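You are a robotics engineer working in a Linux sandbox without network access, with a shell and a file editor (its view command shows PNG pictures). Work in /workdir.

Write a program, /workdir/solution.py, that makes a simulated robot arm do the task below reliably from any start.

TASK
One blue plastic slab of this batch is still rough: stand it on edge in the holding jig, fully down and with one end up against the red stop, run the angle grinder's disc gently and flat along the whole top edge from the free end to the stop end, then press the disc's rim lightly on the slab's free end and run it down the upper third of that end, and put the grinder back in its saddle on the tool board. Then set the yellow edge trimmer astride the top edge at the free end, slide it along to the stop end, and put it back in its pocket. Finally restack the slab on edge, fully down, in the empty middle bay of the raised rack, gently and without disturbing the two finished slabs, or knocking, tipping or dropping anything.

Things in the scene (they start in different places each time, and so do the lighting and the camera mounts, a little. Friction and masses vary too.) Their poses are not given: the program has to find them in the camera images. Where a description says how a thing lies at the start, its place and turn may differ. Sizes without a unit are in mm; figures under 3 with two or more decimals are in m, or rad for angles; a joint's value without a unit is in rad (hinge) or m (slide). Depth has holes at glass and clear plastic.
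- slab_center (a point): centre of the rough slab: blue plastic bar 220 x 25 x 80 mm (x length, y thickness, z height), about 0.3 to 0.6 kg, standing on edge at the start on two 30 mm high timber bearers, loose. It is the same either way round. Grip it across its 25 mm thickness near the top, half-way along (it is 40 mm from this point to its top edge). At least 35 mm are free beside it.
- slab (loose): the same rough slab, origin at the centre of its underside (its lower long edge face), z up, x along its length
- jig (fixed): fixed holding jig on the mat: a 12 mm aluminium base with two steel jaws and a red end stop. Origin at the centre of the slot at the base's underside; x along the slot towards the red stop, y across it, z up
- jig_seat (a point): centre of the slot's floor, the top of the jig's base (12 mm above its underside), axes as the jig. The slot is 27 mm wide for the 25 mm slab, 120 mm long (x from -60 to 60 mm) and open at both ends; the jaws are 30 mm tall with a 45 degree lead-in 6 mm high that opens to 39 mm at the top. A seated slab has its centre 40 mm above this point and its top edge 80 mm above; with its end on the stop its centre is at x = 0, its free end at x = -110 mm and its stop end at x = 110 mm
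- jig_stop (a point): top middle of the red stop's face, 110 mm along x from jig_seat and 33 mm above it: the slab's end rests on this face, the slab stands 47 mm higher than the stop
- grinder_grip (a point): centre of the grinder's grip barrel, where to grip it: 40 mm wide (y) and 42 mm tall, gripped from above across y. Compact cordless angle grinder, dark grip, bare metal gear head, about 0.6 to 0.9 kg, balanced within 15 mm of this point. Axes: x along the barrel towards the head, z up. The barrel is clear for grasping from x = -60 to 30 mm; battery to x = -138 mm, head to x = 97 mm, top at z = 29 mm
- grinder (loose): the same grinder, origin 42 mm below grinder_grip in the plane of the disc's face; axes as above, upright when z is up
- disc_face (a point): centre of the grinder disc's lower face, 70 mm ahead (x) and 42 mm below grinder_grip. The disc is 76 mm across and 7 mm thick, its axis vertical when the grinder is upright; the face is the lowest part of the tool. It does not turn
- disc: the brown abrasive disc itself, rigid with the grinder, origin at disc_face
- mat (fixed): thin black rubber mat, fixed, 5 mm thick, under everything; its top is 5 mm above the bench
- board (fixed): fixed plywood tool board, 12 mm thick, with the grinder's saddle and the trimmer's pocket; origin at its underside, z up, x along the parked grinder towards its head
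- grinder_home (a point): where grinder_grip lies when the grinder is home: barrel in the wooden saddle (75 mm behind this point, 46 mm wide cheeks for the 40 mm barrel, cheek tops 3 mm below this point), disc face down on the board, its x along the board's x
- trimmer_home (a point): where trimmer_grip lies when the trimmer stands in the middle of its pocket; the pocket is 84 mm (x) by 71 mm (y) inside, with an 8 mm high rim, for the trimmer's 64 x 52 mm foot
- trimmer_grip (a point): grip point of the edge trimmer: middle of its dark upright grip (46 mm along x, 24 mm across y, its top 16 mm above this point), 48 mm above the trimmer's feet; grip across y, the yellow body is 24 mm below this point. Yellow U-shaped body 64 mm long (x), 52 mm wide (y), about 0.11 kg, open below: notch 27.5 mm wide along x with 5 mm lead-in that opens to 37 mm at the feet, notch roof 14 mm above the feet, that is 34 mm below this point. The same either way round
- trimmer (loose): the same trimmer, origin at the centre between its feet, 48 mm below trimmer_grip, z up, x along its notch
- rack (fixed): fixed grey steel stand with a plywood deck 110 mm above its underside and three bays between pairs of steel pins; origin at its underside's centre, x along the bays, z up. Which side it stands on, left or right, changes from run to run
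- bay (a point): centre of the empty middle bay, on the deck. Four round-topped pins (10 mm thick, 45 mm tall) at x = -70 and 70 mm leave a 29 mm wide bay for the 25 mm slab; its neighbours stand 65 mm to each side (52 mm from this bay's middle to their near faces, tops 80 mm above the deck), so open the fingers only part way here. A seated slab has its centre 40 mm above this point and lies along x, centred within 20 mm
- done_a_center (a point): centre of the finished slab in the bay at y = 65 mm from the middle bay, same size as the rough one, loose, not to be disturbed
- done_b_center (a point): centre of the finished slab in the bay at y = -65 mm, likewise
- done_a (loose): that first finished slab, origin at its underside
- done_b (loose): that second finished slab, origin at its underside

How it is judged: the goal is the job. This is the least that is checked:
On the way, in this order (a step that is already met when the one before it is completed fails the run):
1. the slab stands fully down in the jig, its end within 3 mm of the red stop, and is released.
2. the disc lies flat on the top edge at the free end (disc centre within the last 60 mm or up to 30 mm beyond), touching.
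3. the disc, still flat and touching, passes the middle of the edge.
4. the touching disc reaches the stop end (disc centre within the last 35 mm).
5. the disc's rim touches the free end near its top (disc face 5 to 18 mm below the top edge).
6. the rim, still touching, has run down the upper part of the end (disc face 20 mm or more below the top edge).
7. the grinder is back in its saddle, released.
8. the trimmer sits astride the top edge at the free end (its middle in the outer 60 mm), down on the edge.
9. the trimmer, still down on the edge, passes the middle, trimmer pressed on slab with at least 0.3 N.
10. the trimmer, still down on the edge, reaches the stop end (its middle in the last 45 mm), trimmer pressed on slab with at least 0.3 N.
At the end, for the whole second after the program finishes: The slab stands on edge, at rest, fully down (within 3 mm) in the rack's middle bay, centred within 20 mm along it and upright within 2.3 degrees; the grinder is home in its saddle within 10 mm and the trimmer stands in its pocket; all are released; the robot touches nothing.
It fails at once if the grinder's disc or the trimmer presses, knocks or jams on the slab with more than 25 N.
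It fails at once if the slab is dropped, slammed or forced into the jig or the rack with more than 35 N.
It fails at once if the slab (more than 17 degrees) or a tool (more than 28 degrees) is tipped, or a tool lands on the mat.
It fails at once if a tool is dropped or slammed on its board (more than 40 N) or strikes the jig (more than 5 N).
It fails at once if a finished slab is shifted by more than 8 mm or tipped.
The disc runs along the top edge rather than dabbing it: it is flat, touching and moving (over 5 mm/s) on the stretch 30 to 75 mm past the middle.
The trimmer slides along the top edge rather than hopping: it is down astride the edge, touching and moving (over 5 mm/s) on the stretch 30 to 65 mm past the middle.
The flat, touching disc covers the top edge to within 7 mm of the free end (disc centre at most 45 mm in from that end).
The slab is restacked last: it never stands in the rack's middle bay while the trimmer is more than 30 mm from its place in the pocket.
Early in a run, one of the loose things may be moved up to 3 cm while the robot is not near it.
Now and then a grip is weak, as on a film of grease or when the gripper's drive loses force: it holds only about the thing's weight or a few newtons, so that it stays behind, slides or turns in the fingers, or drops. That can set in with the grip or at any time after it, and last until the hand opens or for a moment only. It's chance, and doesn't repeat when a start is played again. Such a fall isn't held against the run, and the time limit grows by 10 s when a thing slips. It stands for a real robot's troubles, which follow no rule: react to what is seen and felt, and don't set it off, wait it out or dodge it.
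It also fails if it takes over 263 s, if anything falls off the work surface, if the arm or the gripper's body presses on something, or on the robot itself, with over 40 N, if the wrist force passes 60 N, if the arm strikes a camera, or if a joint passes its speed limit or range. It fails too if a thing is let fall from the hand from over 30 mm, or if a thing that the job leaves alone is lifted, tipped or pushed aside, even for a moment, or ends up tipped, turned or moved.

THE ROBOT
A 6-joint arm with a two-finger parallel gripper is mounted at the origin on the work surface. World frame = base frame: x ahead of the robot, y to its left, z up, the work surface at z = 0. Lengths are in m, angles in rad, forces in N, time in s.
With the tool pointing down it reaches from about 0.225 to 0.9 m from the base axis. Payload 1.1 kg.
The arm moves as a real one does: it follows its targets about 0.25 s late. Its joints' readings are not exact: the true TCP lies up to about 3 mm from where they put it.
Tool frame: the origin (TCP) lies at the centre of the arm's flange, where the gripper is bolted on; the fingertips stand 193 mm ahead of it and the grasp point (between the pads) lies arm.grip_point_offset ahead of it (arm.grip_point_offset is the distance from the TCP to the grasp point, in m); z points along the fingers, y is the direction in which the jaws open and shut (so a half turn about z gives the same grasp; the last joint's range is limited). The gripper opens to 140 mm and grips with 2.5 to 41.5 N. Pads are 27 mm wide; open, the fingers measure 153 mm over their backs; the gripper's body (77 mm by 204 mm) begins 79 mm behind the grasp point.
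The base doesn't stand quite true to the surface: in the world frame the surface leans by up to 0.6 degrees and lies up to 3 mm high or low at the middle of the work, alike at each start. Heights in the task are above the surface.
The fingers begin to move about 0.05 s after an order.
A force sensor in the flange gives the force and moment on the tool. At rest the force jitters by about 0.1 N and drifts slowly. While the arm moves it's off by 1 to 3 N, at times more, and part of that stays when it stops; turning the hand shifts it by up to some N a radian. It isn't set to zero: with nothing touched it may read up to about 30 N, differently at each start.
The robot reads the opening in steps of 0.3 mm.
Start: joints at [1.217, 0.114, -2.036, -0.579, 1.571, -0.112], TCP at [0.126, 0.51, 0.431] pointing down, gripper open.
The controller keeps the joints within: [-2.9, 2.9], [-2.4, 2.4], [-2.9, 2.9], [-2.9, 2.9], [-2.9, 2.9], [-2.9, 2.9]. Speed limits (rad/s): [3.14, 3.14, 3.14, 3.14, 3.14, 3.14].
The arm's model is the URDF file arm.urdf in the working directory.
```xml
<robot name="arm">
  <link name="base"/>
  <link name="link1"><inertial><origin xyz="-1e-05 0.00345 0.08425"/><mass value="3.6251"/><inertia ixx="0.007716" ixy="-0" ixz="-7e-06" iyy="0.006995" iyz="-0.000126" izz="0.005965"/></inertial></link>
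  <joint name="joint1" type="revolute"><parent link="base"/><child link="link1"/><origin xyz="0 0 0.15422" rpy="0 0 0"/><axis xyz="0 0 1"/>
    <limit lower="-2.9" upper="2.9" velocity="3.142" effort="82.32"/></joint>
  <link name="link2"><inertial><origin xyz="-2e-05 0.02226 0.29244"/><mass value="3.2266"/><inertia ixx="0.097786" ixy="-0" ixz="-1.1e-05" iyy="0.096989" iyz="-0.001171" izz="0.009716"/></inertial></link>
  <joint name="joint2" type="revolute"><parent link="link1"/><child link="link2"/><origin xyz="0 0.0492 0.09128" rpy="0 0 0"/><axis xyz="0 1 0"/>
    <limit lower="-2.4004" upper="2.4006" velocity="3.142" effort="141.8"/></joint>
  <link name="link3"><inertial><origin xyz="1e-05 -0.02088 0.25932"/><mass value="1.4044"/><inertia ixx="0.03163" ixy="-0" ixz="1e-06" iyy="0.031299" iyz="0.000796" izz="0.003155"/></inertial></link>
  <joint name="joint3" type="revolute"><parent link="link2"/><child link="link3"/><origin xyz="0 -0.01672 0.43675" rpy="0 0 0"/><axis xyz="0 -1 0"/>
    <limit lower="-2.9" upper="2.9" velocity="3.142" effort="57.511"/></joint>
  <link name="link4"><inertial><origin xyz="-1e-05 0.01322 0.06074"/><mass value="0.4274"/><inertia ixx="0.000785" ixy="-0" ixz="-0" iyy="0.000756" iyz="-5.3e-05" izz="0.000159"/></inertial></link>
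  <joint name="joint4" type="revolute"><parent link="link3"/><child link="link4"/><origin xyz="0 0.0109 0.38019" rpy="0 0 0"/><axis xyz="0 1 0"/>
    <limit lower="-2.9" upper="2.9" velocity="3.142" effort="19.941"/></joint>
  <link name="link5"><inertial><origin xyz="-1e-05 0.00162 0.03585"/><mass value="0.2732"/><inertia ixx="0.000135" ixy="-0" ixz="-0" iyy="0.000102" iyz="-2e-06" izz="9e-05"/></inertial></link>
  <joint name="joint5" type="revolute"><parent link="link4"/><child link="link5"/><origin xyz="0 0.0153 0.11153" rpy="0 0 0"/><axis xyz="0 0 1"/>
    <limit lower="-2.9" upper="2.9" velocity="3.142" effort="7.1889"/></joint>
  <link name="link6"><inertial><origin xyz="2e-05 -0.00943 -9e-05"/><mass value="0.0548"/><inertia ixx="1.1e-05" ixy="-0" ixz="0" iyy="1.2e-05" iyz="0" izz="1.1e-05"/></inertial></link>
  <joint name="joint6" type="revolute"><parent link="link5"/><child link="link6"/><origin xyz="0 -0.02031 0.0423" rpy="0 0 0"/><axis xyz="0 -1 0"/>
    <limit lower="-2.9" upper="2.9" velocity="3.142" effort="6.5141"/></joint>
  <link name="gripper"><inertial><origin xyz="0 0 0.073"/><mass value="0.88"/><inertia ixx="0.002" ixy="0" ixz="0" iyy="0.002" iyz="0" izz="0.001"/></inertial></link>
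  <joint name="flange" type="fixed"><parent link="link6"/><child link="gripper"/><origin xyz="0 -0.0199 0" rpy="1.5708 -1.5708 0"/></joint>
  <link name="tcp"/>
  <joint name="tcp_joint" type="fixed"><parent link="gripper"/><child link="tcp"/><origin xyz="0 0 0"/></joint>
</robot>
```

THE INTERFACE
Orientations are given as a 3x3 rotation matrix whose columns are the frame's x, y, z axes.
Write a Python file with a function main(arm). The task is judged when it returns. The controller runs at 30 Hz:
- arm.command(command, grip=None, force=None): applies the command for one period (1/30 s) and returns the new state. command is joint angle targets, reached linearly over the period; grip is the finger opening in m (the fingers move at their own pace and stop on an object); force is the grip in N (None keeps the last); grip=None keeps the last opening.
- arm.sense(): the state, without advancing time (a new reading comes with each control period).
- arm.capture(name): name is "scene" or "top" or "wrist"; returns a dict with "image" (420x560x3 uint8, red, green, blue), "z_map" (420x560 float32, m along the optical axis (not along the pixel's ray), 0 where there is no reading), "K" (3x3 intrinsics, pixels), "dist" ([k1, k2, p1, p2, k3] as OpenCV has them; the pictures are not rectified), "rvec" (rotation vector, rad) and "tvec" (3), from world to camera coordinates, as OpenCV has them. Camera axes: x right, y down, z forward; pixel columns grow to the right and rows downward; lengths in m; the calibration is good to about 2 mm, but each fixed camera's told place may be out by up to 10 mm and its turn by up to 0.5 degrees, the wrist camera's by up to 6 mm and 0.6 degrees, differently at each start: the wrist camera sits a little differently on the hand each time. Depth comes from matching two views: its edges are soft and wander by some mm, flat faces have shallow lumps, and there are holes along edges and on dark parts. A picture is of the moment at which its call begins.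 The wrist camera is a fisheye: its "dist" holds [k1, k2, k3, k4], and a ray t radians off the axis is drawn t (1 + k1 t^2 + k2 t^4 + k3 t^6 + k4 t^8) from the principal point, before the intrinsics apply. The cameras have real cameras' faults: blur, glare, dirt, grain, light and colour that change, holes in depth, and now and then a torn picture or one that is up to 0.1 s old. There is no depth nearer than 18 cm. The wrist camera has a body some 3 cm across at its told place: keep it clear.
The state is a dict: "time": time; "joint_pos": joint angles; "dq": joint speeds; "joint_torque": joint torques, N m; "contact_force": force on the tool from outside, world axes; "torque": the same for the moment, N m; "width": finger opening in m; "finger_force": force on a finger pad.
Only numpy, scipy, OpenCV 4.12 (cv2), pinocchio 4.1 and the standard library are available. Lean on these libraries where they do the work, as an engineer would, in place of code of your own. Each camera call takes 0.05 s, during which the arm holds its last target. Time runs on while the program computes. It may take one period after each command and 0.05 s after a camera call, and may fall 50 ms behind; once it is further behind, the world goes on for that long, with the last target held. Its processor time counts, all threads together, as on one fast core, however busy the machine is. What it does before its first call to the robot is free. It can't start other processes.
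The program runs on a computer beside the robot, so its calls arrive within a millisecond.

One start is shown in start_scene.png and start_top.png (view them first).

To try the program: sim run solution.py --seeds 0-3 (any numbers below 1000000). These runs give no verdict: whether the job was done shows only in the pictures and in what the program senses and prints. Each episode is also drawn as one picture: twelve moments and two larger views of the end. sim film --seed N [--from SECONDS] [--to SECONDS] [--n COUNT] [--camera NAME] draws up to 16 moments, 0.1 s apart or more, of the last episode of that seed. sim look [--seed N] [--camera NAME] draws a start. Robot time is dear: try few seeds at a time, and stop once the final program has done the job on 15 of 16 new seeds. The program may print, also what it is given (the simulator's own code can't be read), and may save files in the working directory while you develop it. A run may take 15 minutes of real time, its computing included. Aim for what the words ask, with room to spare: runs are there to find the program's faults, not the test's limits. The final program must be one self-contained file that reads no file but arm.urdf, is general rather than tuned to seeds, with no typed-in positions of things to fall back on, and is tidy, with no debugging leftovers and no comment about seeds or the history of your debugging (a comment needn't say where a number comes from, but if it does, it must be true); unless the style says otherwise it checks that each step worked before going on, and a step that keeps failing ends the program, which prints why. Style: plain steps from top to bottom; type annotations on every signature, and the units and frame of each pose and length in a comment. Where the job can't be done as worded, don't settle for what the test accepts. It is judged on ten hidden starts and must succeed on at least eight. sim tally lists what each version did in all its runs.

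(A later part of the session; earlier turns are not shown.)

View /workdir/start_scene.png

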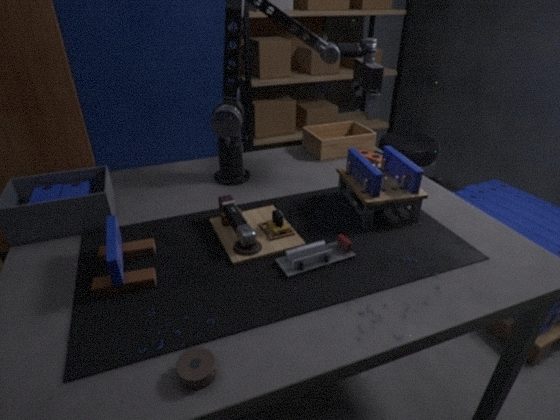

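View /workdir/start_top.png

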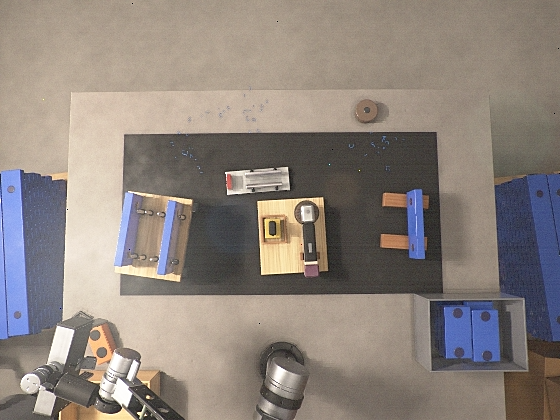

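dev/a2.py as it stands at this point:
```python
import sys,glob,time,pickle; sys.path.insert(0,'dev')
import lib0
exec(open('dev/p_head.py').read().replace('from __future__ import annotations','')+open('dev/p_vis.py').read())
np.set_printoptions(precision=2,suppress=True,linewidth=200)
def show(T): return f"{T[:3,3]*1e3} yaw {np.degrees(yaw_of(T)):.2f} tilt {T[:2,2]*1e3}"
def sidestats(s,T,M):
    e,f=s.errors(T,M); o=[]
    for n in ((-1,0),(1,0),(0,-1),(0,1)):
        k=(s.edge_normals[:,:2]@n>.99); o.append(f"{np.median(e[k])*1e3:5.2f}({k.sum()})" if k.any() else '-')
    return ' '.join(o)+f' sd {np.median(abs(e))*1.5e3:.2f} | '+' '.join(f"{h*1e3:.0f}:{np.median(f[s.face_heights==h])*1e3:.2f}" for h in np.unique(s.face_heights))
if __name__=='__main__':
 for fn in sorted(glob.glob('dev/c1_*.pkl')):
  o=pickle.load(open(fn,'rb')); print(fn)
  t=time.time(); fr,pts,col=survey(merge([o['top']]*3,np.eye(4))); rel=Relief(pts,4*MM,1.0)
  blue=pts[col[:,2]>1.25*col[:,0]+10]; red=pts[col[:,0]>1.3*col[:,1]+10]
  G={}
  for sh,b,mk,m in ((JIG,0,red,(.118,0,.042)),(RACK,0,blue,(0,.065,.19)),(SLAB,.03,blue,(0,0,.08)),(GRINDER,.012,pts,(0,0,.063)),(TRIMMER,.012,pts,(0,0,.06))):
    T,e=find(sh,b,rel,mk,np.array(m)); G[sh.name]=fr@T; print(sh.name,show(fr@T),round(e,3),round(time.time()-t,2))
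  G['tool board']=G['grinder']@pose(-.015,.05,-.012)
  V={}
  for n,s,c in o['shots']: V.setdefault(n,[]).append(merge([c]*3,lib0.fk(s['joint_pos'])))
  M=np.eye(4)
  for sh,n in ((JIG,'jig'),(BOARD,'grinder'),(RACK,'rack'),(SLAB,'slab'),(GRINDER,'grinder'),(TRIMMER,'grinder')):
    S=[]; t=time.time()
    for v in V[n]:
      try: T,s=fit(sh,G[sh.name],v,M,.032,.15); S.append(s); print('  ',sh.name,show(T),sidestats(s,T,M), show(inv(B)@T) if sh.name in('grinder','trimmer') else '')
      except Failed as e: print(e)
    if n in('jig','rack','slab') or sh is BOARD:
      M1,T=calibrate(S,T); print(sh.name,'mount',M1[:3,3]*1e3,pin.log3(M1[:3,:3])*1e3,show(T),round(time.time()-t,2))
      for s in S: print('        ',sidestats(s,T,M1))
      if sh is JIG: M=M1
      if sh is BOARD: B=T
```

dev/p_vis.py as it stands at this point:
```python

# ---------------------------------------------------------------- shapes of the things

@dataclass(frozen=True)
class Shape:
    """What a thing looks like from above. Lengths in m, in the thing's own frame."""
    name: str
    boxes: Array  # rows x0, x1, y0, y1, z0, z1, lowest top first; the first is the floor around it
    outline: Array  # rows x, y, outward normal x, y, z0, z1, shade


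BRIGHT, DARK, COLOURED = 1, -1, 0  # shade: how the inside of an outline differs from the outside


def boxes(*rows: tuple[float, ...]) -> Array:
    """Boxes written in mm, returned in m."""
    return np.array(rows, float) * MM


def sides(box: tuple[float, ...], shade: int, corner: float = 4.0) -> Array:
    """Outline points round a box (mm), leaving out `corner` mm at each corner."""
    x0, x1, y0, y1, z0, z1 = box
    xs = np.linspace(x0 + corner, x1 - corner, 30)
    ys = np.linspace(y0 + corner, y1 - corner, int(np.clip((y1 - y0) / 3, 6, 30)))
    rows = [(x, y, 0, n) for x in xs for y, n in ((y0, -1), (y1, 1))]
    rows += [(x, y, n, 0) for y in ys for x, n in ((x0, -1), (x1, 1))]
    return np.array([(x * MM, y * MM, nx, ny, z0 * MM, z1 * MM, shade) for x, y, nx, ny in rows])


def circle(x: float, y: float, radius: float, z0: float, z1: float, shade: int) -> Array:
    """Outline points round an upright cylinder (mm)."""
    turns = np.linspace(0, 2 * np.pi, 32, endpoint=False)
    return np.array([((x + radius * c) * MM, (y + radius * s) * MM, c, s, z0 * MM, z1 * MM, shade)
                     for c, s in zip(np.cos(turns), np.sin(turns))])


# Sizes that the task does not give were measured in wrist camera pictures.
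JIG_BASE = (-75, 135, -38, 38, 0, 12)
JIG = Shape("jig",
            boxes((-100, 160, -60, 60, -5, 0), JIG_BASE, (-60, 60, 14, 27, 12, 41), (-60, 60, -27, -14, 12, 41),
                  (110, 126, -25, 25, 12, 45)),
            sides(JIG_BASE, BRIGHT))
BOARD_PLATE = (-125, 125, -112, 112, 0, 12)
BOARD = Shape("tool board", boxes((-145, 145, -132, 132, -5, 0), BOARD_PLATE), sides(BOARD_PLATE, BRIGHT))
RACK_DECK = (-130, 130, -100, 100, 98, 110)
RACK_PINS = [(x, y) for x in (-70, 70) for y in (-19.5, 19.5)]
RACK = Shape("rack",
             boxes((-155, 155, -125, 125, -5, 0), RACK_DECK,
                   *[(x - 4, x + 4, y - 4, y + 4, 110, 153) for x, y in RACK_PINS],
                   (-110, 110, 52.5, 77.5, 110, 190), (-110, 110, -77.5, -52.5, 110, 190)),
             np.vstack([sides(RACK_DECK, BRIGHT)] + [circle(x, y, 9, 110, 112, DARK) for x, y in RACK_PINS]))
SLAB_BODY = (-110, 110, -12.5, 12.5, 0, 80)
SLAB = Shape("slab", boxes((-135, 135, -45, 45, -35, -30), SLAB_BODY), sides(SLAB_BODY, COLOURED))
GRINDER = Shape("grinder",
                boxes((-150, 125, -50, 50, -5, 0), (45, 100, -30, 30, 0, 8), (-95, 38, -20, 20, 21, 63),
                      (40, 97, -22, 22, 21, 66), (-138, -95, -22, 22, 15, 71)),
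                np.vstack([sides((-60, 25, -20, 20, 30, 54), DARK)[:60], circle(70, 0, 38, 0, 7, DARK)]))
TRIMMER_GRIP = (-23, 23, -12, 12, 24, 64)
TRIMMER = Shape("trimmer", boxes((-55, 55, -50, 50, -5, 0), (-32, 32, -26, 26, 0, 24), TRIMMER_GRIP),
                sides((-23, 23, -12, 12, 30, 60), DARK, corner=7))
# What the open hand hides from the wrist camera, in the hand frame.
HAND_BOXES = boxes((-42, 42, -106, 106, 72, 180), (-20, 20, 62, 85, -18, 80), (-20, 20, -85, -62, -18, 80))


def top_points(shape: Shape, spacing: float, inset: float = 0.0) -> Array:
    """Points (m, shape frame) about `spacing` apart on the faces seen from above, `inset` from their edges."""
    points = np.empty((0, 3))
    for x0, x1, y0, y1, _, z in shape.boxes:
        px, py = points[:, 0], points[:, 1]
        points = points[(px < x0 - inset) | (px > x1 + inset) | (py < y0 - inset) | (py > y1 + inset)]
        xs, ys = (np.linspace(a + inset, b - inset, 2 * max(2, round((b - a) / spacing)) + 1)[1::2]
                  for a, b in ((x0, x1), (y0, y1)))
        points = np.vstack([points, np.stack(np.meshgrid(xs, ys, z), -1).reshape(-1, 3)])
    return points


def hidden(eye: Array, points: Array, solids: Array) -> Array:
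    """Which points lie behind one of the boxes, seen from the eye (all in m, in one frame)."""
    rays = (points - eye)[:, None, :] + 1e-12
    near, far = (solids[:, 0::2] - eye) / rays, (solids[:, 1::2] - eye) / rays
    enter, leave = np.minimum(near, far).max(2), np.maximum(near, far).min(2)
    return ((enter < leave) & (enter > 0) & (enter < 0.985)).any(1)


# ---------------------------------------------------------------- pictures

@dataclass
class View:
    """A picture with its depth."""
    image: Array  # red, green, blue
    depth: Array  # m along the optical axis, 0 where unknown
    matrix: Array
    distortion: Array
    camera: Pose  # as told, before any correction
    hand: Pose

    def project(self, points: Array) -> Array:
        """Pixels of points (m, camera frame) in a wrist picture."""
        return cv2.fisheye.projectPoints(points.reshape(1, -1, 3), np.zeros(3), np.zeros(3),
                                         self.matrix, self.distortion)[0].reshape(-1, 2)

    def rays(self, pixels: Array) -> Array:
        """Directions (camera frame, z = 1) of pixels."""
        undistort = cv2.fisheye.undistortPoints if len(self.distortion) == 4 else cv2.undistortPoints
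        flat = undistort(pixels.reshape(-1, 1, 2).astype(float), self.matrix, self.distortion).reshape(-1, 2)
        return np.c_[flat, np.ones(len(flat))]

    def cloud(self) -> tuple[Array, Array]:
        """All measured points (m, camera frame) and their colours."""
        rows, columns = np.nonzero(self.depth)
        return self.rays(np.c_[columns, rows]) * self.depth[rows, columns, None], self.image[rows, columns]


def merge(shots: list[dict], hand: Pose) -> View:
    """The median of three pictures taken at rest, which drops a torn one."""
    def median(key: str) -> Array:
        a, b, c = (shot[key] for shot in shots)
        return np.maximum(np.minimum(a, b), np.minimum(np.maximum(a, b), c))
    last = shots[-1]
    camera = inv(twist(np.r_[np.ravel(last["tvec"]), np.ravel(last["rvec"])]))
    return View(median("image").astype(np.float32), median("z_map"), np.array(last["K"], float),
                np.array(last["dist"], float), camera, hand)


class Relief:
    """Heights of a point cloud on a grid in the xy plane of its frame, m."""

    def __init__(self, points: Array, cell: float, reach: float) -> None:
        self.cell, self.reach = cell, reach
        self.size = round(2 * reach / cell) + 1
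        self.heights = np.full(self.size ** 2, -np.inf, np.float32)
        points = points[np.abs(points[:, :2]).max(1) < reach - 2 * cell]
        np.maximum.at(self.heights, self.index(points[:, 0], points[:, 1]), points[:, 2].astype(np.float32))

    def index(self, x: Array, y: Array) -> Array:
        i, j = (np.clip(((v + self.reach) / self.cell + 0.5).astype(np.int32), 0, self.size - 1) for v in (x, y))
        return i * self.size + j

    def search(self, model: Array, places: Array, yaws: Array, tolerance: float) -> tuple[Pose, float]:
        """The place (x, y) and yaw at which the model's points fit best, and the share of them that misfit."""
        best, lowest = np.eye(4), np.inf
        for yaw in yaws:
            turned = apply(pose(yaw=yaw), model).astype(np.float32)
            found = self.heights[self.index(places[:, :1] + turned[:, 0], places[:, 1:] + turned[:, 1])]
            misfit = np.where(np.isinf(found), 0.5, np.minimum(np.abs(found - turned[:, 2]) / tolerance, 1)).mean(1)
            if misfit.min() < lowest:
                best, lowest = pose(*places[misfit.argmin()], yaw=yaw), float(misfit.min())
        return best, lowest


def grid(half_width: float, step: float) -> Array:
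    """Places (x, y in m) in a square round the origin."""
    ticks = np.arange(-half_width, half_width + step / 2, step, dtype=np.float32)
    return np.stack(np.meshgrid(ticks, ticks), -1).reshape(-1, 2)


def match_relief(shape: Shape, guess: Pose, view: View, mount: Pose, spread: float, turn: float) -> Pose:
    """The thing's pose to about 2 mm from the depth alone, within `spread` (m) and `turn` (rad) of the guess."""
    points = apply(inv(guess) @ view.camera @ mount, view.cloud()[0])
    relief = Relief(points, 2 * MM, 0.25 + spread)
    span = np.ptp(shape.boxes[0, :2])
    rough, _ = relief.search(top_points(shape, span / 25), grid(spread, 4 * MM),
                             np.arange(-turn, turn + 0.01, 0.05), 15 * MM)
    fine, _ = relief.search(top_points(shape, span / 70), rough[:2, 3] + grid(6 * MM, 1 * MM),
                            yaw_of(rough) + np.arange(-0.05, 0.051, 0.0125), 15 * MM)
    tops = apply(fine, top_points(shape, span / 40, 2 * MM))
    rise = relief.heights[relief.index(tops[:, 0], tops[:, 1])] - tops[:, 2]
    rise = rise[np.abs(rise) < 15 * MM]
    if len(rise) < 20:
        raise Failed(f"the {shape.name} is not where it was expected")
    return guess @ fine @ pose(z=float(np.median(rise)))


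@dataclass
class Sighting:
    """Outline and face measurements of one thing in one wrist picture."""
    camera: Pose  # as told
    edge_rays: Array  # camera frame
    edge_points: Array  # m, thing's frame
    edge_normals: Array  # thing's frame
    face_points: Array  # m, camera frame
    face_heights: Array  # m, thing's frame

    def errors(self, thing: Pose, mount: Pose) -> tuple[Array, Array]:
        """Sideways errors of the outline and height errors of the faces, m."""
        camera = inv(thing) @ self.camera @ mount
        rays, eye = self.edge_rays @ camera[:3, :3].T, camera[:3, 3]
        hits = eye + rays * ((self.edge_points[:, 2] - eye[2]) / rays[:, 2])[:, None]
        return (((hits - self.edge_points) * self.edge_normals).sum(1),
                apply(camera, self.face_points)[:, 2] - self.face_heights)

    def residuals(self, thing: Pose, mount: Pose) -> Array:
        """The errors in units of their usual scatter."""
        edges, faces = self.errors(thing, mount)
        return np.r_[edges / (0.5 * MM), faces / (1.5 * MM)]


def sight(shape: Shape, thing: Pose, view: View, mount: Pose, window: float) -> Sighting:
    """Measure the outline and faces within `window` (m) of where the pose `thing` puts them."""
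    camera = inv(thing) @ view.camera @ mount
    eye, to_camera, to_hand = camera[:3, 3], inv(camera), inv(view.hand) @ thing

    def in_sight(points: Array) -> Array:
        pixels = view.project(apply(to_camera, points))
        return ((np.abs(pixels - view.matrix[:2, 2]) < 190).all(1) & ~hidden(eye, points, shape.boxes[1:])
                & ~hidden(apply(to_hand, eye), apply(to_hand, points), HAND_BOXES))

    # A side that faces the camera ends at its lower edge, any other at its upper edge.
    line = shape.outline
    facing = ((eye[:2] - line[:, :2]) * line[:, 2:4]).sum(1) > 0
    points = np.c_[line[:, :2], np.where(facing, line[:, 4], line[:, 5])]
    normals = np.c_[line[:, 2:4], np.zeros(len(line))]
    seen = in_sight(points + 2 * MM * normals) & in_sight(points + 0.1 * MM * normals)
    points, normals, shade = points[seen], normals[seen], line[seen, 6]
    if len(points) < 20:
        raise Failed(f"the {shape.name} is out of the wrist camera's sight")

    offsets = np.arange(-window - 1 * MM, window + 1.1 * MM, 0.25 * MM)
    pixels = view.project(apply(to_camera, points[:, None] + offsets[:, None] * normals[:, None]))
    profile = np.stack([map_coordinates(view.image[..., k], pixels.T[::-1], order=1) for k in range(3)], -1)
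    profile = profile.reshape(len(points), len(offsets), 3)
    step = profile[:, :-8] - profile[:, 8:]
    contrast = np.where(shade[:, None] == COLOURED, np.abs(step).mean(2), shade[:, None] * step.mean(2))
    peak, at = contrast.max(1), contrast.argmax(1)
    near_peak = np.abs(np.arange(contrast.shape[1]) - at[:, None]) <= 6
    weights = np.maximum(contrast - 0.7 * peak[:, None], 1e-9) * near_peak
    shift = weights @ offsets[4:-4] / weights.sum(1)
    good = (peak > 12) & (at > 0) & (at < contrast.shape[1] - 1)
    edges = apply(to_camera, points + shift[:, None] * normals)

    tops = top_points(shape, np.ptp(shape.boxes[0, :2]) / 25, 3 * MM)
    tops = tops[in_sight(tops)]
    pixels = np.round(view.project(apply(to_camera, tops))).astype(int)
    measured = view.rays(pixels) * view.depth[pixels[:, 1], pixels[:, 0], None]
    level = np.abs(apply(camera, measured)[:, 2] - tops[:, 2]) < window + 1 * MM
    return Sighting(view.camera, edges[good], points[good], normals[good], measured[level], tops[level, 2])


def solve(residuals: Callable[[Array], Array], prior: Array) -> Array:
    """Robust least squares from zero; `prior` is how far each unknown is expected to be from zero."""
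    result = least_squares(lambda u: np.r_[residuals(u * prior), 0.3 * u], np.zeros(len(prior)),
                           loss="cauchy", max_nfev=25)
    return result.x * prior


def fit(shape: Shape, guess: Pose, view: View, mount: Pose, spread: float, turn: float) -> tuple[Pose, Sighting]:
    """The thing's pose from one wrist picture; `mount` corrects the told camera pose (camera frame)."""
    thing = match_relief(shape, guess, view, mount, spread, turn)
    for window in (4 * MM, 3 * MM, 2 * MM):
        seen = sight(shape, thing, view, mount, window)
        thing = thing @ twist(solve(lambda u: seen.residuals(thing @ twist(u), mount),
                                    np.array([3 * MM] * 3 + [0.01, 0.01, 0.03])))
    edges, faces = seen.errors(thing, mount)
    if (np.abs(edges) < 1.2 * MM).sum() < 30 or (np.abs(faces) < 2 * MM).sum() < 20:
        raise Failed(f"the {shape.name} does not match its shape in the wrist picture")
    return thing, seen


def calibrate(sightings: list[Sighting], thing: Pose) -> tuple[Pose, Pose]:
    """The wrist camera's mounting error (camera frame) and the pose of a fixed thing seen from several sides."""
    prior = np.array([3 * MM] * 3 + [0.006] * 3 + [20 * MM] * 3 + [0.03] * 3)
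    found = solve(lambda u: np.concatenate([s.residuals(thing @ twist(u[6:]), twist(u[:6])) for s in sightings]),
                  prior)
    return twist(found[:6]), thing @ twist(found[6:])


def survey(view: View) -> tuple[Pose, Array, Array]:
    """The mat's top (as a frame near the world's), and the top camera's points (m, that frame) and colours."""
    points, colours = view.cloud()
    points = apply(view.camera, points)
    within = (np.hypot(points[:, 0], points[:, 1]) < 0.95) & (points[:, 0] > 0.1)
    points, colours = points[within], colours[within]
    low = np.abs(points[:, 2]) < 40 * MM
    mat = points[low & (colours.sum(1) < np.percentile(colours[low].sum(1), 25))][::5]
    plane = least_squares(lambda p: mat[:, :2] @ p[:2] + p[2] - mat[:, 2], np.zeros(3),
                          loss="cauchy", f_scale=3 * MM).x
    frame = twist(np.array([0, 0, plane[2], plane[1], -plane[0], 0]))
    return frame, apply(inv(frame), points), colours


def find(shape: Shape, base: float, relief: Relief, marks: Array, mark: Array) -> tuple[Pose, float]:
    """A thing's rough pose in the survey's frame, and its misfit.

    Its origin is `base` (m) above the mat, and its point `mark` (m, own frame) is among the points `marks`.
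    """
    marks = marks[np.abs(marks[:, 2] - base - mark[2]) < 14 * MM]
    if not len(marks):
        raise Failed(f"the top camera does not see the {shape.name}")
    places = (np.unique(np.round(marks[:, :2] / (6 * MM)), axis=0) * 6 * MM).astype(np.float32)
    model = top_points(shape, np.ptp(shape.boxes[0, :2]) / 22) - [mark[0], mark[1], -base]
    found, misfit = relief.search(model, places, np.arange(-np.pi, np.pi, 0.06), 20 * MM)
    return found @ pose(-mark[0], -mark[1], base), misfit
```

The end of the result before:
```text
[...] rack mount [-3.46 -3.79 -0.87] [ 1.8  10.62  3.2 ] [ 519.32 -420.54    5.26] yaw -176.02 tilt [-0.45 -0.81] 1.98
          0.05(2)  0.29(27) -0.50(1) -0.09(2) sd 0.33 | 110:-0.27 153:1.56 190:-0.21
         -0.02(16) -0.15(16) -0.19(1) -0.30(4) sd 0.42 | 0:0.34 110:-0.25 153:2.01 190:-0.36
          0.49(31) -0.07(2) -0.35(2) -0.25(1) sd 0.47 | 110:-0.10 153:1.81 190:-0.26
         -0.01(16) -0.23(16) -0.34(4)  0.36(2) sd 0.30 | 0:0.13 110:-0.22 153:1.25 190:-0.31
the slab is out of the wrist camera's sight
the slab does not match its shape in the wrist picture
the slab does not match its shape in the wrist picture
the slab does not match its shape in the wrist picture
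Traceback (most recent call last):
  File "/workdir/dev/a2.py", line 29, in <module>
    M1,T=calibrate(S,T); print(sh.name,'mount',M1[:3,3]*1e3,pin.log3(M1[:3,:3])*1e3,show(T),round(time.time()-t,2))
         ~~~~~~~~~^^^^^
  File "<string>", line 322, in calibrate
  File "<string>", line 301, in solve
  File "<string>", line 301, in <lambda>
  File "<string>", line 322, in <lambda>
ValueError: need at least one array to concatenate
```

```bash
cd /workdir; python - <<'E'
s=open('dev/p_vis.py').read()
s=s.replace('''        best, lowest = np.eye(4), np.inf
''','''        _, face, count = np.unique(model[:, 2], return_inverse=True, return_counts=True)
        weights = (1 / (count[face] * len(count))).astype(np.float32)  # every face counts alike
        best, lowest = np.eye(4), np.inf
''').replace('''tolerance, 1)).mean(1)
''','''tolerance, 1)) @ weights
''')
open('dev/p_vis.py','w').write(s)
E
cat > dev/a3.py <<'E'
from a2 import *
# fused height map + ortho picture in each thing's frame, camera calibrated on the rack
o=pickle.load(open(sys.argv[1],'rb')); V={}
for n,s,c in o['shots']: V.setdefault(n,[]).append(merge([c]*3,lib0.fk(s['joint_pos'])))
P={n:pose(x,y,.004,yaw) for n,(x,y,yaw) in o['P'].items()}
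S=[fit(RACK,P['rack'],v,np.eye(4),.03,.1) for v in V['rack']]; M,T=calibrate([s[1] for s in S],S[0][0])
def ortho(v,T,z,k=3):
    gx,gy=np.meshgrid(np.arange(-150*k,150*k)/k/1e3,-np.arange(-125*k,125*k)/k/1e3)
    uv=v.project(apply(inv(v.camera@M)@T,np.stack([gx,gy,gx*0+z],-1))).reshape(*gx.shape,2).astype(np.float32)
    return gridit(cv2.remap(v.image[...,::-1].astype(np.uint8),uv,None,cv2.INTER_CUBIC))
def gridit(im,k=3):
    for x in range(-140,141,20):
        cv2.putText(im,str(x),((x+150)*k-10,12),0,.35,(0,255,0))
        for y in range(-120,121,20): cv2.circle(im,((x+150)*k,(125-y)*k),1,(0,200,0),-1)
    for y in range(-120,121,20): cv2.putText(im,str(y),(0,(125-y)*k),0,.35,(0,255,0))
    return im
def hm(vs,T,top):
    hs=[]
    for v in vs:
        r=Relief(apply(inv(T)@v.camera@M,v.cloud()[0]),.0015,.3); gx,gy=np.meshgrid(np.arange(-450,450)/3e3,-np.arange(-375,375)/3e3)
        h=r.heights[r.index(gx,gy)]; h[np.isinf(h)]=np.nan; hs.append(h)
    h=np.nan_to_num(np.nanmedian(hs,0),nan=-1); im=cv2.applyColorMap(np.clip((h+.005)/top*255,0,255).astype(np.uint8),cv2.COLORMAP_TURBO); im[h<-.5]=0
    return gridit(im),h
J=match_relief(JIG,P['jig'],V['jig'][0],M,.03,.1)
B=fit(BOARD,P['grinder']@pose(-.015,.05),V['grinder'][1],M,.03,.1)[0]
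hj,h1=hm(V['jig'],J,.06); hb,h2=hm(V['grinder'],B,.1)
print('jig y=0',h1[375,::15]*1e3); print('jig x=0',h1[255:495:6,450]*1e3); print('grinder',h2[375+160,::15]*1e3)
cv2.imwrite('dev/m.png',np.vstack([np.hstack([ortho(V['jig'][int(sys.argv[2])],J,.012),hj]),np.hstack([ortho(V['grinder'][1],B,.02),hb])]))
E
OMP_NUM_THREADS=1 python dev/a3.py dev/c1_472026.pkl 2 2>&1 | grep -v -i warn
```

View /workdir/dev/m.png

```text
  h=np.nan_to_num(np.nanmedian(hs,0),nan=-1); im=cv2.applyColorMap(np.clip((h+.005)/top*255,0,255).astype(np.uint8),cv2.COLORMAP_TURBO); im[h<-.5]=0
jig y=0 [   -0.31    -0.16    -0.9      0.15    -0.07    -0.28    -0.18     0.56     0.16    -0.38    -0.28    -0.51     0.89     3.92    11.86    12.1     10.9     11.45    12.13    12.01    12.56    11.75
    11.35    12.61    12.11    10.55    11.87    11.84    11.19    12.01    10.43    11.82    11.26    11.63    11.45    11.19    11.76    12.17    11.56    11.56    10.98    11.2     10.4     11.12
    11.12    10.19    12.42    10.66    11.18    11.44    11.38    11.98    11.21    42.94    44.66    43.48    32.88 -1000.       0.42    -0.3 ]
jig x=0 [   12.48    10.42    12.26    12.9  -1000.   -1000.   -1000.      36.19    41.09    41.28    41.64    40.22    39.96    36.5     23.62    11.96    10.78    10.82    11.99    11.5     10.43    11.29
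    11.98    11.57    10.47    11.17    21.2  -1000.      38.06    39.21    40.78    41.27    41.45    40.68    10.72    11.33    12.32    12.13    12.05    12.09]
grinder [-1000.   -1000.   -1000.   -1000.      82.78    83.44    83.97    82.95    83.58    83.16    82.45 -1000.      78.66    75.82    76.85    75.14    75.17    75.85    76.39    77.58    77.55    78.5
    78.03    78.67    78.17    75.12    75.6     75.58    74.93    76.16    74.77    75.66    75.53    75.71    75.18    75.07    74.37    72.19    71.27    72.94    73.81    74.78    74.88    74.37
    77.71    77.      75.72    73.88    73.25    71.3     20.96    20.38    17.62    12.37    11.69     9.53    -0.75     0.44    -0.15    -0.06]
```

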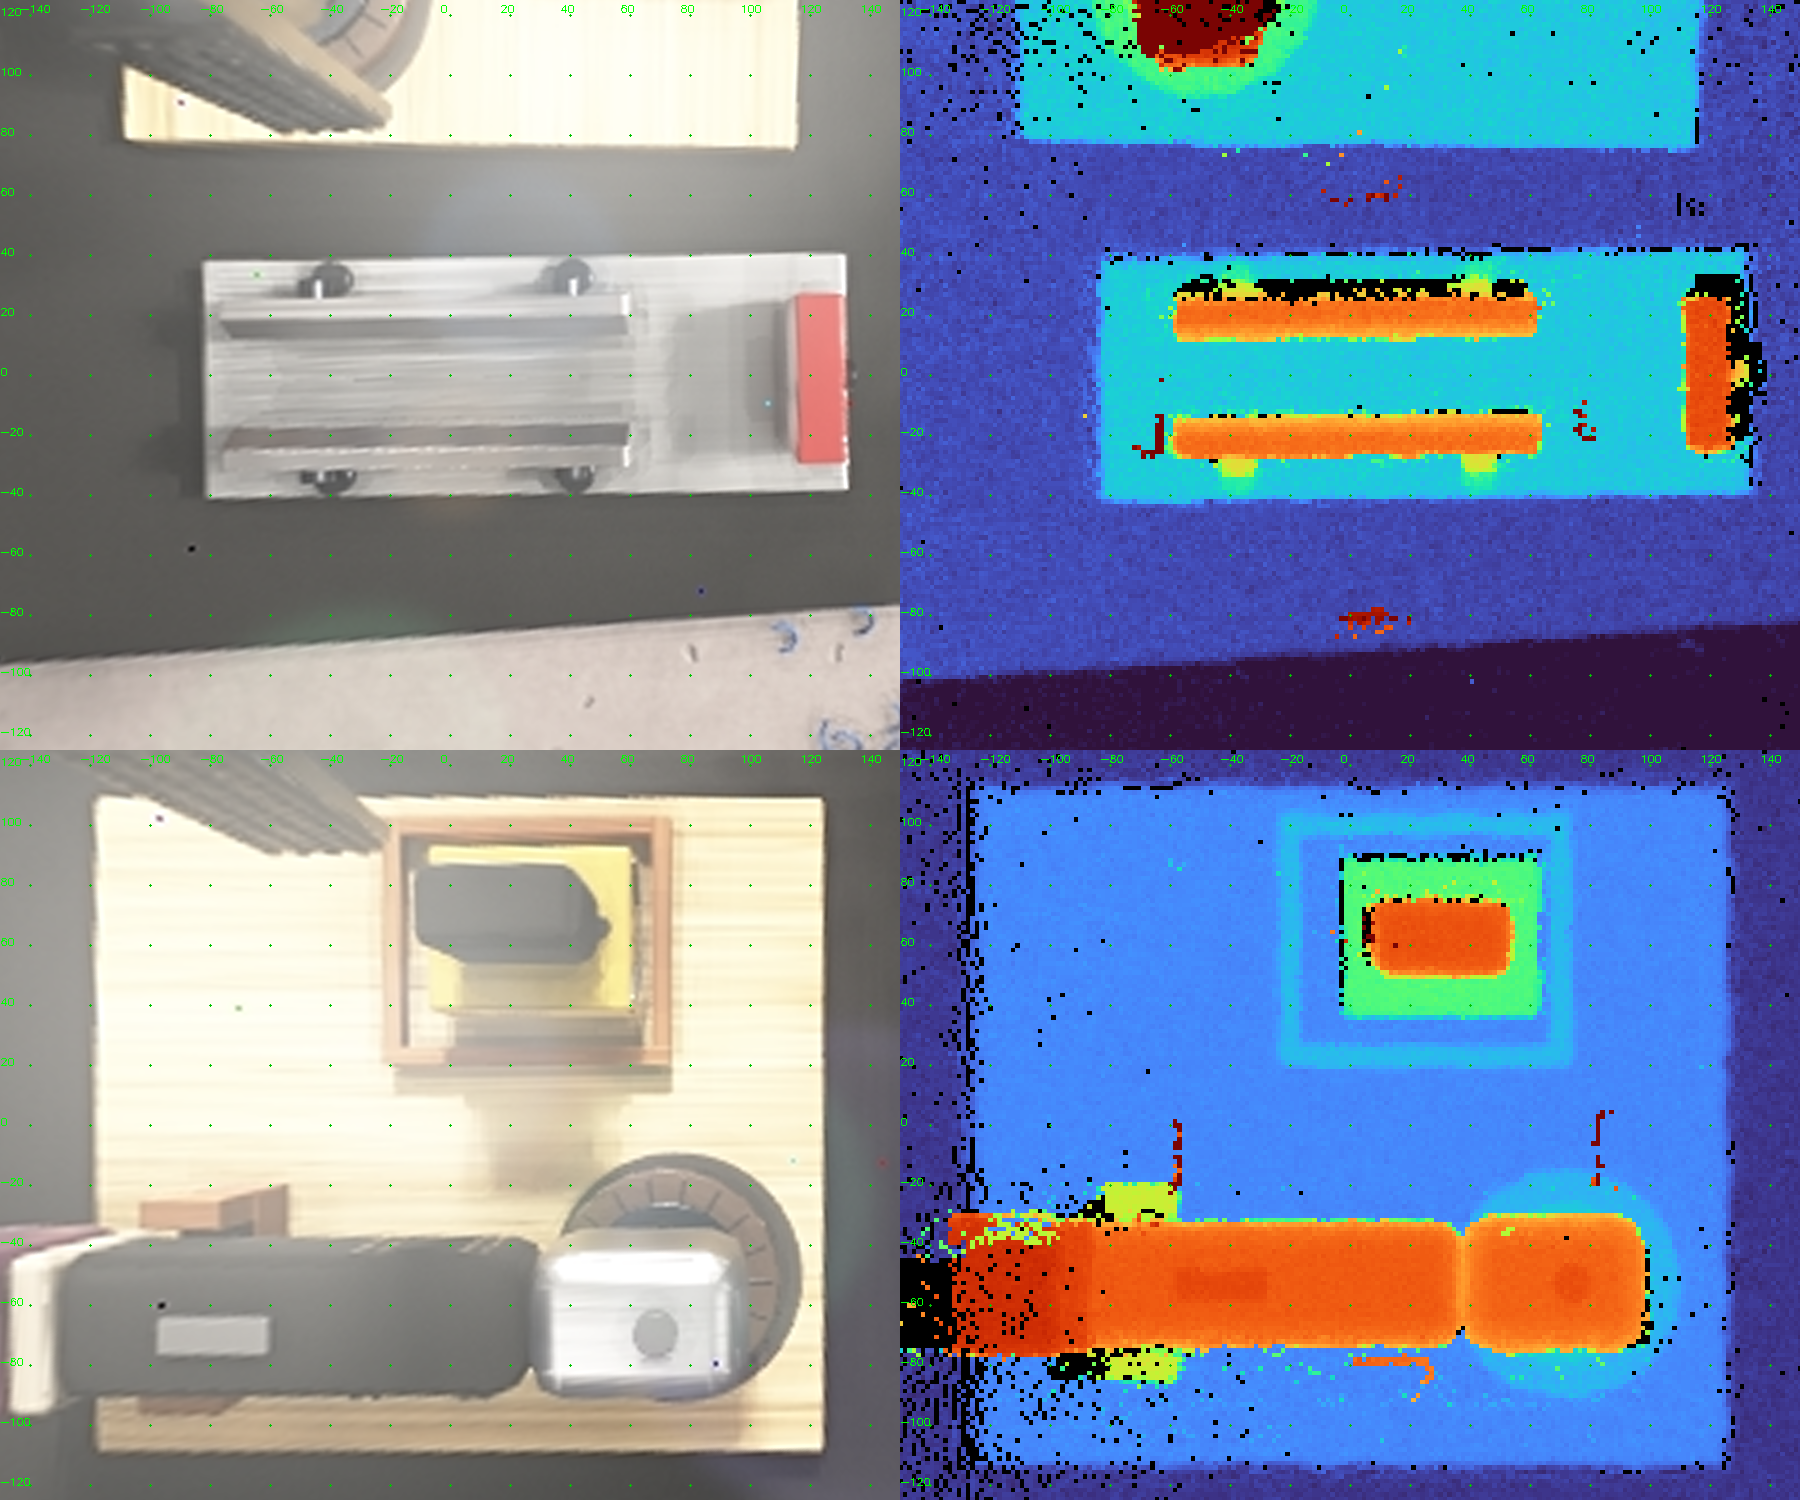

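```bash
cd /workdir; python - <<'E'
s=open('dev/p_vis.py').read()
s=s.replace("JIG_BASE = (-75, 135, -38, 38, 0, 12)","JIG_BASE = (-85, 130, -40, 40, 0, 12)").replace("(-100, 160, -60, 60, -5, 0)","(-110, 155, -65, 65, -5, 0)").replace("(110, 126, -25","(110, 124, -25").replace("14, 27, 12, 41","14, 26, 12, 41.5").replace("-27, -14, 12, 41","-26, -14, 12, 41.5")
s=s.replace("(-125, 125, -112, 112, 0, 12)","(-125, 125, -112.5, 112.5, 0, 12)")
s=s.replace('''(-95, 38, -20, 20, 21, 63),
                      (40, 97, -22, 22, 21, 66), (-138, -95, -22, 22, 15, 71)),''','''(-95, 32, -20, 20, 21, 63),
                      (33, 95, -22, 22, 21, 63), (-138, -98, -23, 23, 15, 71)),''').replace("circle(70, 0, 38, 0, 7, DARK)","circle(70, 0, 38, 0, 5, DARK)")
open('dev/p_vis.py','w').write(s)
E
sed -i "s/(.118,0,.042)/(.117,0,.042)/; s/pose(-.015,.05,-.012)/pose(-.005,.053,-.012)/" dev/a2.py
OMP_NUM_THREADS=1 python dev/a2.py
```

```text
dev/c1_420069.pkl
jig [680.21 -74.94   5.68] yaw 88.14 tilt [-3.71  1.45] 0.273 0.35
rack [ 524.49 -418.95    5.6 ] yaw 2.20 tilt [-3.71  1.45] 0.433 0.71
slab [425.89 396.04  34.06] yaw 174.09 tilt [-3.71  1.45] 0.363 0.82
grinder [443.95  66.02  16.6 ] yaw 2.20 tilt [-3.71  1.45] 0.336 1.23
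trimmer [455.95 180.02  16.48] yaw -180.00 tilt [-3.71  1.45] 0.345 2.1
   jig [672.52 -75.7    4.72] yaw 92.02 tilt [11.42  3.92] -  0.04(26) -0.00(22) -0.04(21) sd 0.20 | 0:-0.13 12:0.10 42:-0.09 45:0.06 
   jig [665.97 -72.12   4.66] yaw 91.89 tilt [ 3.26 -6.55]  0.05(20)  0.80(4)  0.04(30) - sd 0.23 | 0:-0.08 12:-0.05 42:-0.64 45:-0.51 
   jig [672.25 -68.07   4.43] yaw 92.07 tilt [-11.39   1.69]  0.02(26) - -0.01(15) -0.08(16) sd 0.16 | 0:-0.05 12:0.08 42:-0.18 
jig mount [-3.02 -3.18 -0.9 ] [2.09 9.71 1.43] [672.36 -71.9    4.69] yaw 92.14 tilt [0.31 2.01] 0.75
         -  0.10(26)  0.05(22) -0.07(21) sd 0.22 | 0:-0.15 12:0.10 42:-0.06 45:0.06
          0.09(20)  0.71(4) -2.42(30) - sd 2.89 | 0:-0.08 12:-0.04 42:-0.67 45:-0.64
          0.08(26) -  0.04(15) -0.18(16) sd 0.18 | 0:-0.15 12:0.07 42:-0.25
   tool board [421.29 110.22   3.47] yaw 2.24 tilt [-1.99  4.44] -0.53(8) -0.14(16) -0.03(30) - sd 0.20 | 0:-0.01 12:0.12 
   tool board [421.3  110.24   3.43] yaw 2.25 tilt [1.38 4.89] - -0.01(30) -0.26(20) -0.40(15) sd 0.31 | 0:-0.05 12:0.33 
   tool board [421.51 110.     3.48] yaw 2.24 tilt [2.14 5.66] -0.18(20) -0.16(20) -  0.02(30) sd 0.31 | 0:-0.06 12:0.14 
tool board mount [-3.37 -3.24 -0.41] [ 2.87 10.71  3.45] [421.43 110.17   2.93] yaw 2.15 tilt [0.36 5.2 ] 1.14
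         -0.46(8) -0.20(16)  0.01(30) - sd 0.23 | 0:0.04 12:0.17
         - -0.02(30) -0.38(20) -0.31(15) sd 0.27 | 0:-0.15 12:0.28
         -0.21(20) -0.12(20) - -0.01(30) sd 0.31 | 0:-0.00 12:0.13
   rack [ 519.22 -420.71    5.15] yaw 4.03 tilt [3.49 1.99]  0.14(27)  0.17(2) -0.09(2) -0.52(1) sd 0.25 | 110:-0.12 153:1.54 190:-0.23 
   rack [ 519.19 -419.69    5.38] yaw 4.12 tilt [-0.55 -2.48] -0.08(16) -0.08(17) -0.04(4) -0.34(1) sd 0.28 | 0:0.72 110:-0.21 153:2.07 190:-0.19 
   rack [ 519.41 -420.74    5.27] yaw 4.08 tilt [-3.6  -1.81]  0.09(2)  0.29(31) -0.37(1) -0.22(2) sd 0.41 | 110:-0.18 153:1.83 190:-0.25 
   rack [ 519.38 -421.25    5.43] yaw 4.08 tilt [0.44 0.71] -0.24(16) -0.02(16)  0.27(2) -0.25(4) sd 0.25 | 0:0.31 110:-0.24 153:1.15 190:-0.22 
rack mount [-3.48 -3.88 -0.88] [ 1.49 10.66  3.23] [ 519.32 -420.57    5.26] yaw 3.98 tilt [-0.43 -0.56] 1.37
          0.30(27)  0.05(2) -0.09(2) -0.51(1) sd 0.32 | 110:-0.28 153:1.54 190:-0.32
         -0.16(16) -0.02(17) -0.30(4) -0.18(1) sd 0.41 | 0:0.31 110:-0.24 153:2.03 190:-0.34
         -0.07(2)  0.49(31) -0.26(1) -0.34(2) sd 0.47 | 110:-0.11 153:1.90 190:-0.25
         -0.23(16) -0.00(16)  0.37(2) -0.34(4) sd 0.30 | 0:0.13 110:-0.21 153:1.27 190:-0.30
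   slab [409.67 393.26  32.48] yaw 175.58 tilt [-5.33  9.88] - -0.00(1)  0.04(14)  0.03(17) sd 0.20 | -30:0.01 80:-0.04 
   slab [418.39 391.64  32.44] yaw 175.69 tilt [-0.43 26.76] -1.67(1) -0.03(4) -0.07(30)  0.00(22) sd 0.23 | -30:0.31 80:-0.24 
   slab [421.49 392.3   32.7 ] yaw 175.53 tilt [ 0.69 12.08] - - -0.00(19) -0.04(18) sd 0.21 | -30:0.04 80:-0.20 
   slab [416.9  393.55  32.26] yaw 175.64 tilt [-3.59 -4.34] -0.19(6) -1.47(6) -0.03(10) -0.01(28) sd 0.26 | -30:0.27 80:0.05 
slab mount [-2.99 -0.48  0.07] [13.86  9.34  3.32] [416.9  392.66  31.36] yaw 175.54 tilt [-2.16 11.58] 0.65
         -  7.48(1) -0.08(14) -0.00(17) sd 0.22 | -30:0.74 80:0.33
         -0.26(1) -1.59(4) -0.19(30) -0.15(22) sd 0.34 | -30:0.04 80:-0.38
         - - -0.05(19)  0.05(18) sd 0.31 | -30:0.76 80:0.26
         -0.27(6) -1.55(6) -0.26(10) -0.12(28) sd 0.38 | -30:-0.02 80:-0.17
   grinder [431.56  58.98  15.41] yaw -0.46 tilt [ 2.72 18.22] - - -0.07(26) - sd 0.41 | 0:0.23 63:-0.19 71:-0.37 [  8.19 -51.6   12.21] yaw -2.61 tilt [ 2.84 12.92]
the grinder does not match its shape in the wrist picture
   grinder [427.27  62.63   7.73] yaw 1.82 tilt [   8.33 -207.54] - - - -0.03(31) sd 0.26 | 0:-0.10 [  4.04 -47.75   4.55] yaw -0.33 tilt [  -0.01 -212.77]
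the trimmer is out of the wrist camera's sight
   trimmer [447.21 173.12  15.48] yaw -177.94 tilt [-0.28  0.91]  0.02(5) - - -0.01(30) sd 0.08 | 0:0.21 24:-0.28 64:-0.26 [28.12 61.87 12.88] yaw 179.91 tilt [-0.8  -4.27]
   trimmer [444.95 171.56  15.5 ] yaw -177.99 tilt [-0.45  4.38] -  0.09(5) -0.04(30) - sd 0.15 | 0:0.22 24:-0.14 64:-0.56 [25.8  60.39 12.89] yaw 179.86 tilt [-0.84 -0.79]
dev/c1_432113.pkl
jig [682.23 111.44   5.39] yaw 95.02 tilt [-2.75 -4.55] 0.274 0.22
rack [476.8  418.93   6.22] yaw 177.53 tilt [-2.75 -4.55] 0.475 0.55
slab [ 437.92 -264.14   33.01] yaw -159.37 tilt [-2.75 -4.55] 0.391 0.63
grinder [455.97  29.94  16.4 ] yaw -8.11 tilt [-2.75 -4.55] 0.322 1.02
trimmer [479.96 143.94  16.98] yaw 180.00 tilt [-2.75 -4.55] 0.345 2.03
   jig [693.98 103.01   3.91] yaw 98.07 tilt [-4.42  1.7 ]  0.02(26) - -0.25(18) -0.22(16) sd 0.20 | 0:0.07 12:0.14 42:0.02 
   jig [684.03 103.17   4.09] yaw 97.90 tilt [4.24 0.66] -0.02(21) -1.81(3)  0.02(30) - sd 0.24 | 0:0.09 12:0.14 42:-1.03 45:0.57 
   jig [685.73  93.54   4.13] yaw 97.93 tilt [4.22 8.83] -  0.01(25) -0.15(19) -0.11(19) sd 0.24 | 0:-0.01 12:0.25 42:-0.07 45:-0.38 
jig mount [ 3.37 -3.43 -0.43] [2.76 6.18 2.02] [689.63  98.4    3.38] yaw 97.81 tilt [0.12 3.5 ] 0.77
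          0.34(26) - -0.18(18) -0.33(16) sd 0.46 | 0:0.00 12:0.16 42:-0.09
         -0.44(21) -1.26(3) -0.56(30) - sd 0.74 | 0:0.17 12:0.13 42:-0.82 45:0.39
         -  0.15(25)  0.10(19) -0.39(19) sd 0.37 | 0:-0.05 12:0.17 42:-0.09 45:-0.51
   tool board [451.16  69.22   2.71] yaw -3.88 tilt [-1.63  3.17] -1.36(21) -0.45(22) -1.36(22) -0.20(30) sd 1.06 | 0:0.21 12:0.31 
   tool board [451.52  68.95   2.59] yaw -3.92 tilt [0.89 8.39] -  0.02(30) -0.23(26) -1.26(26) sd 0.35 | 0:0.01 12:0.35 
   tool board [450.24  70.64   2.15] yaw -3.86 tilt [4.11 9.54] -1.52(6) -0.26(7) -0.01(30) - sd 0.24 | 0:-0.06 12:0.18 
tool board mount [ 3.25 -4.85  0.38] [0.99 4.47 1.27] [451.96  69.76   1.6 ] yaw -3.84 tilt [1.04 5.92] 1.16
          0.03(21) -1.95(22) -1.53(22) -0.18(30) sd 0.66 | 0:0.15 12:0.17
         -  0.16(30) -0.05(26) -1.51(26) sd 0.24 | 0:-0.08 12:0.27
         -0.38(6) -1.49(7) -0.17(30) - sd 0.34 | 0:-0.09 12:0.09
   rack [483.69 403.97   1.74] yaw 178.49 tilt [-1.2   3.17] -0.51(1) -0.26(32) -0.18(1) -0.00(2) sd 0.27 | 0:0.26 110:0.14 153:2.24 190:-0.09 
   rack [484.41 403.82   1.74] yaw 178.53 tilt [-1.42  6.33] -0.45(15) -1.37(16)  0.23(4)  0.21(2) sd 0.34 | 0:0.48 110:0.06 153:1.60 190:-0.10 
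   rack [484.77 402.59   1.71] yaw 178.44 tilt [-3.48  7.36]  0.03(30) -0.12(2) -0.13(2)  0.03(1) sd 0.19 | 110:0.08 153:1.59 190:-0.23 
   rack [483.02 402.68   1.7 ] yaw 178.42 tilt [1.75 4.62] -0.63(20) -1.44(14)  0.35(3) -0.06(4) sd 0.37 | 110:0.14 153:1.46 190:-0.09 
rack mount [ 3.3  -2.95 -0.92] [1.87 4.94 0.35] [483.92 403.23   2.32] yaw 178.56 tilt [-0.45  5.7 ] 1.16
         -0.26(1) -0.52(32) -0.19(1)  0.00(2) sd 0.31 | 0:0.15 110:0.16 153:2.20 190:-0.05
         -0.59(15) -1.23(16)  0.29(4)  0.05(2) sd 0.39 | 0:0.40 110:0.10 153:1.66 190:-0.15
          0.02(30) -0.08(2) -0.15(2)  0.06(1) sd 0.19 | 110:0.22 153:1.76 190:-0.13
         -0.90(20) -1.22(14)  0.16(3)  0.05(4) sd 0.38 | 110:0.19 153:1.57 190:-0.18
   slab [ 437.09 -284.66   33.75] yaw -159.38 tilt [ 3.3  -9.38] - - -0.16(17) -0.21(18) sd 0.33 | -30:0.12 80:-0.03 
   slab [ 440.12 -285.04   34.08] yaw -159.24 tilt [  8.66 -13.99] -0.03(8) - -0.05(27) -0.02(19) sd 0.17 | -30:0.60 80:-0.45 
   slab [ 446.97 -282.52   34.14] yaw -159.34 tilt [-1.84 14.35] - -  0.01(20) -0.02(18) sd 0.20 | -30:0.20 80:-0.19 
slab mount [5.81 0.75 0.19] [12.75 -4.03 -2.27] [ 440.47 -283.97   33.71] yaw -159.20 tilt [-2.79 -2.3 ] 0.47
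         - - -0.18(17) -0.21(18) sd 0.31 | -30:0.76 80:0.22
         -0.03(8) - -0.13(27) -0.30(19) sd 0.28 | -30:0.49 80:-0.24
         - - -0.15(20) -0.18(18) sd 0.27 | -30:0.23 80:-0.35
   grinder [456.59  17.29  14.97] yaw -3.84 tilt [-0.64  3.55] - - - -0.01(28) sd 0.05 | 0:0.42 63:-0.25 71:-0.22 [  8.13 -52.12  13.06] yaw 0.00 tilt [-1.52 -2.48]
the grinder is out of the wrist camera's sight
   grinder [456.04  14.54  13.96] yaw -3.97 tilt [ 7.62 34.58] - - -0.04(29) - sd 0.14 | 0:-0.15 63:-0.02 71:0.69 [  7.77 -54.9   12.04] yaw -0.12 tilt [ 4.64 29.03]
   trimmer [484.72 130.07  15.01] yaw 174.32 tilt [-5.67  6.85] -  0.00(2) -  0.01(29) sd 0.08 | 0:0.28 24:-0.33 64:-0.43 [28.64 62.3  13.8 ] yaw 178.16 tilt [-6.75  0.48]
   trimmer [484.69 128.87  14.53] yaw 173.75 tilt [-1.45  4.98] -0.01(8) - - -0.01(30) sd 0.11 | 0:0.34 24:-0.22 64:-0.37 [28.68 61.09 13.32] yaw 177.59 tilt [-2.42 -1.11]
the trimmer is out of the wrist camera's sight
dev/c1_472026.pkl
jig [710.17 -26.93  16.16] yaw 88.14 tilt [-10.18   1.15] 0.247 0.16
rack [ 496.53 -397.86   14.41] yaw 170.65 tilt [-10.18   1.15] 0.446 0.42
slab [479.67 438.04  43.28] yaw 174.09 tilt [-10.18   1.15] 0.406 0.51
grinder [509.85 -65.98  26.17] yaw -4.67 tilt [-10.18   1.15] 0.332 0.83
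trimmer [539.85  48.02  26.34] yaw 167.21 tilt [-10.18   1.15] 0.349 1.59
the jig does not match its shape in the wrist picture
the jig does not match its shape in the wrist picture
the jig does not match its shape in the wrist picture
Traceback (most recent call last):
  File "/workdir/dev/a2.py", line 29, in <module>
    M1,T=calibrate(S,T); print(sh.name,'mount',M1[:3,3]*1e3,pin.log3(M1[:3,:3])*1e3,show(T),round(time.time()-t,2))
         ~~~~~~~~~^^^^^
  File "<string>", line 324, in calibrate
  File "<string>", line 303, in solve
  File "<string>", line 303, in <lambda>
  File "<string>", line 324, in <lambda>
ValueError: need at least one array to concatenate
```

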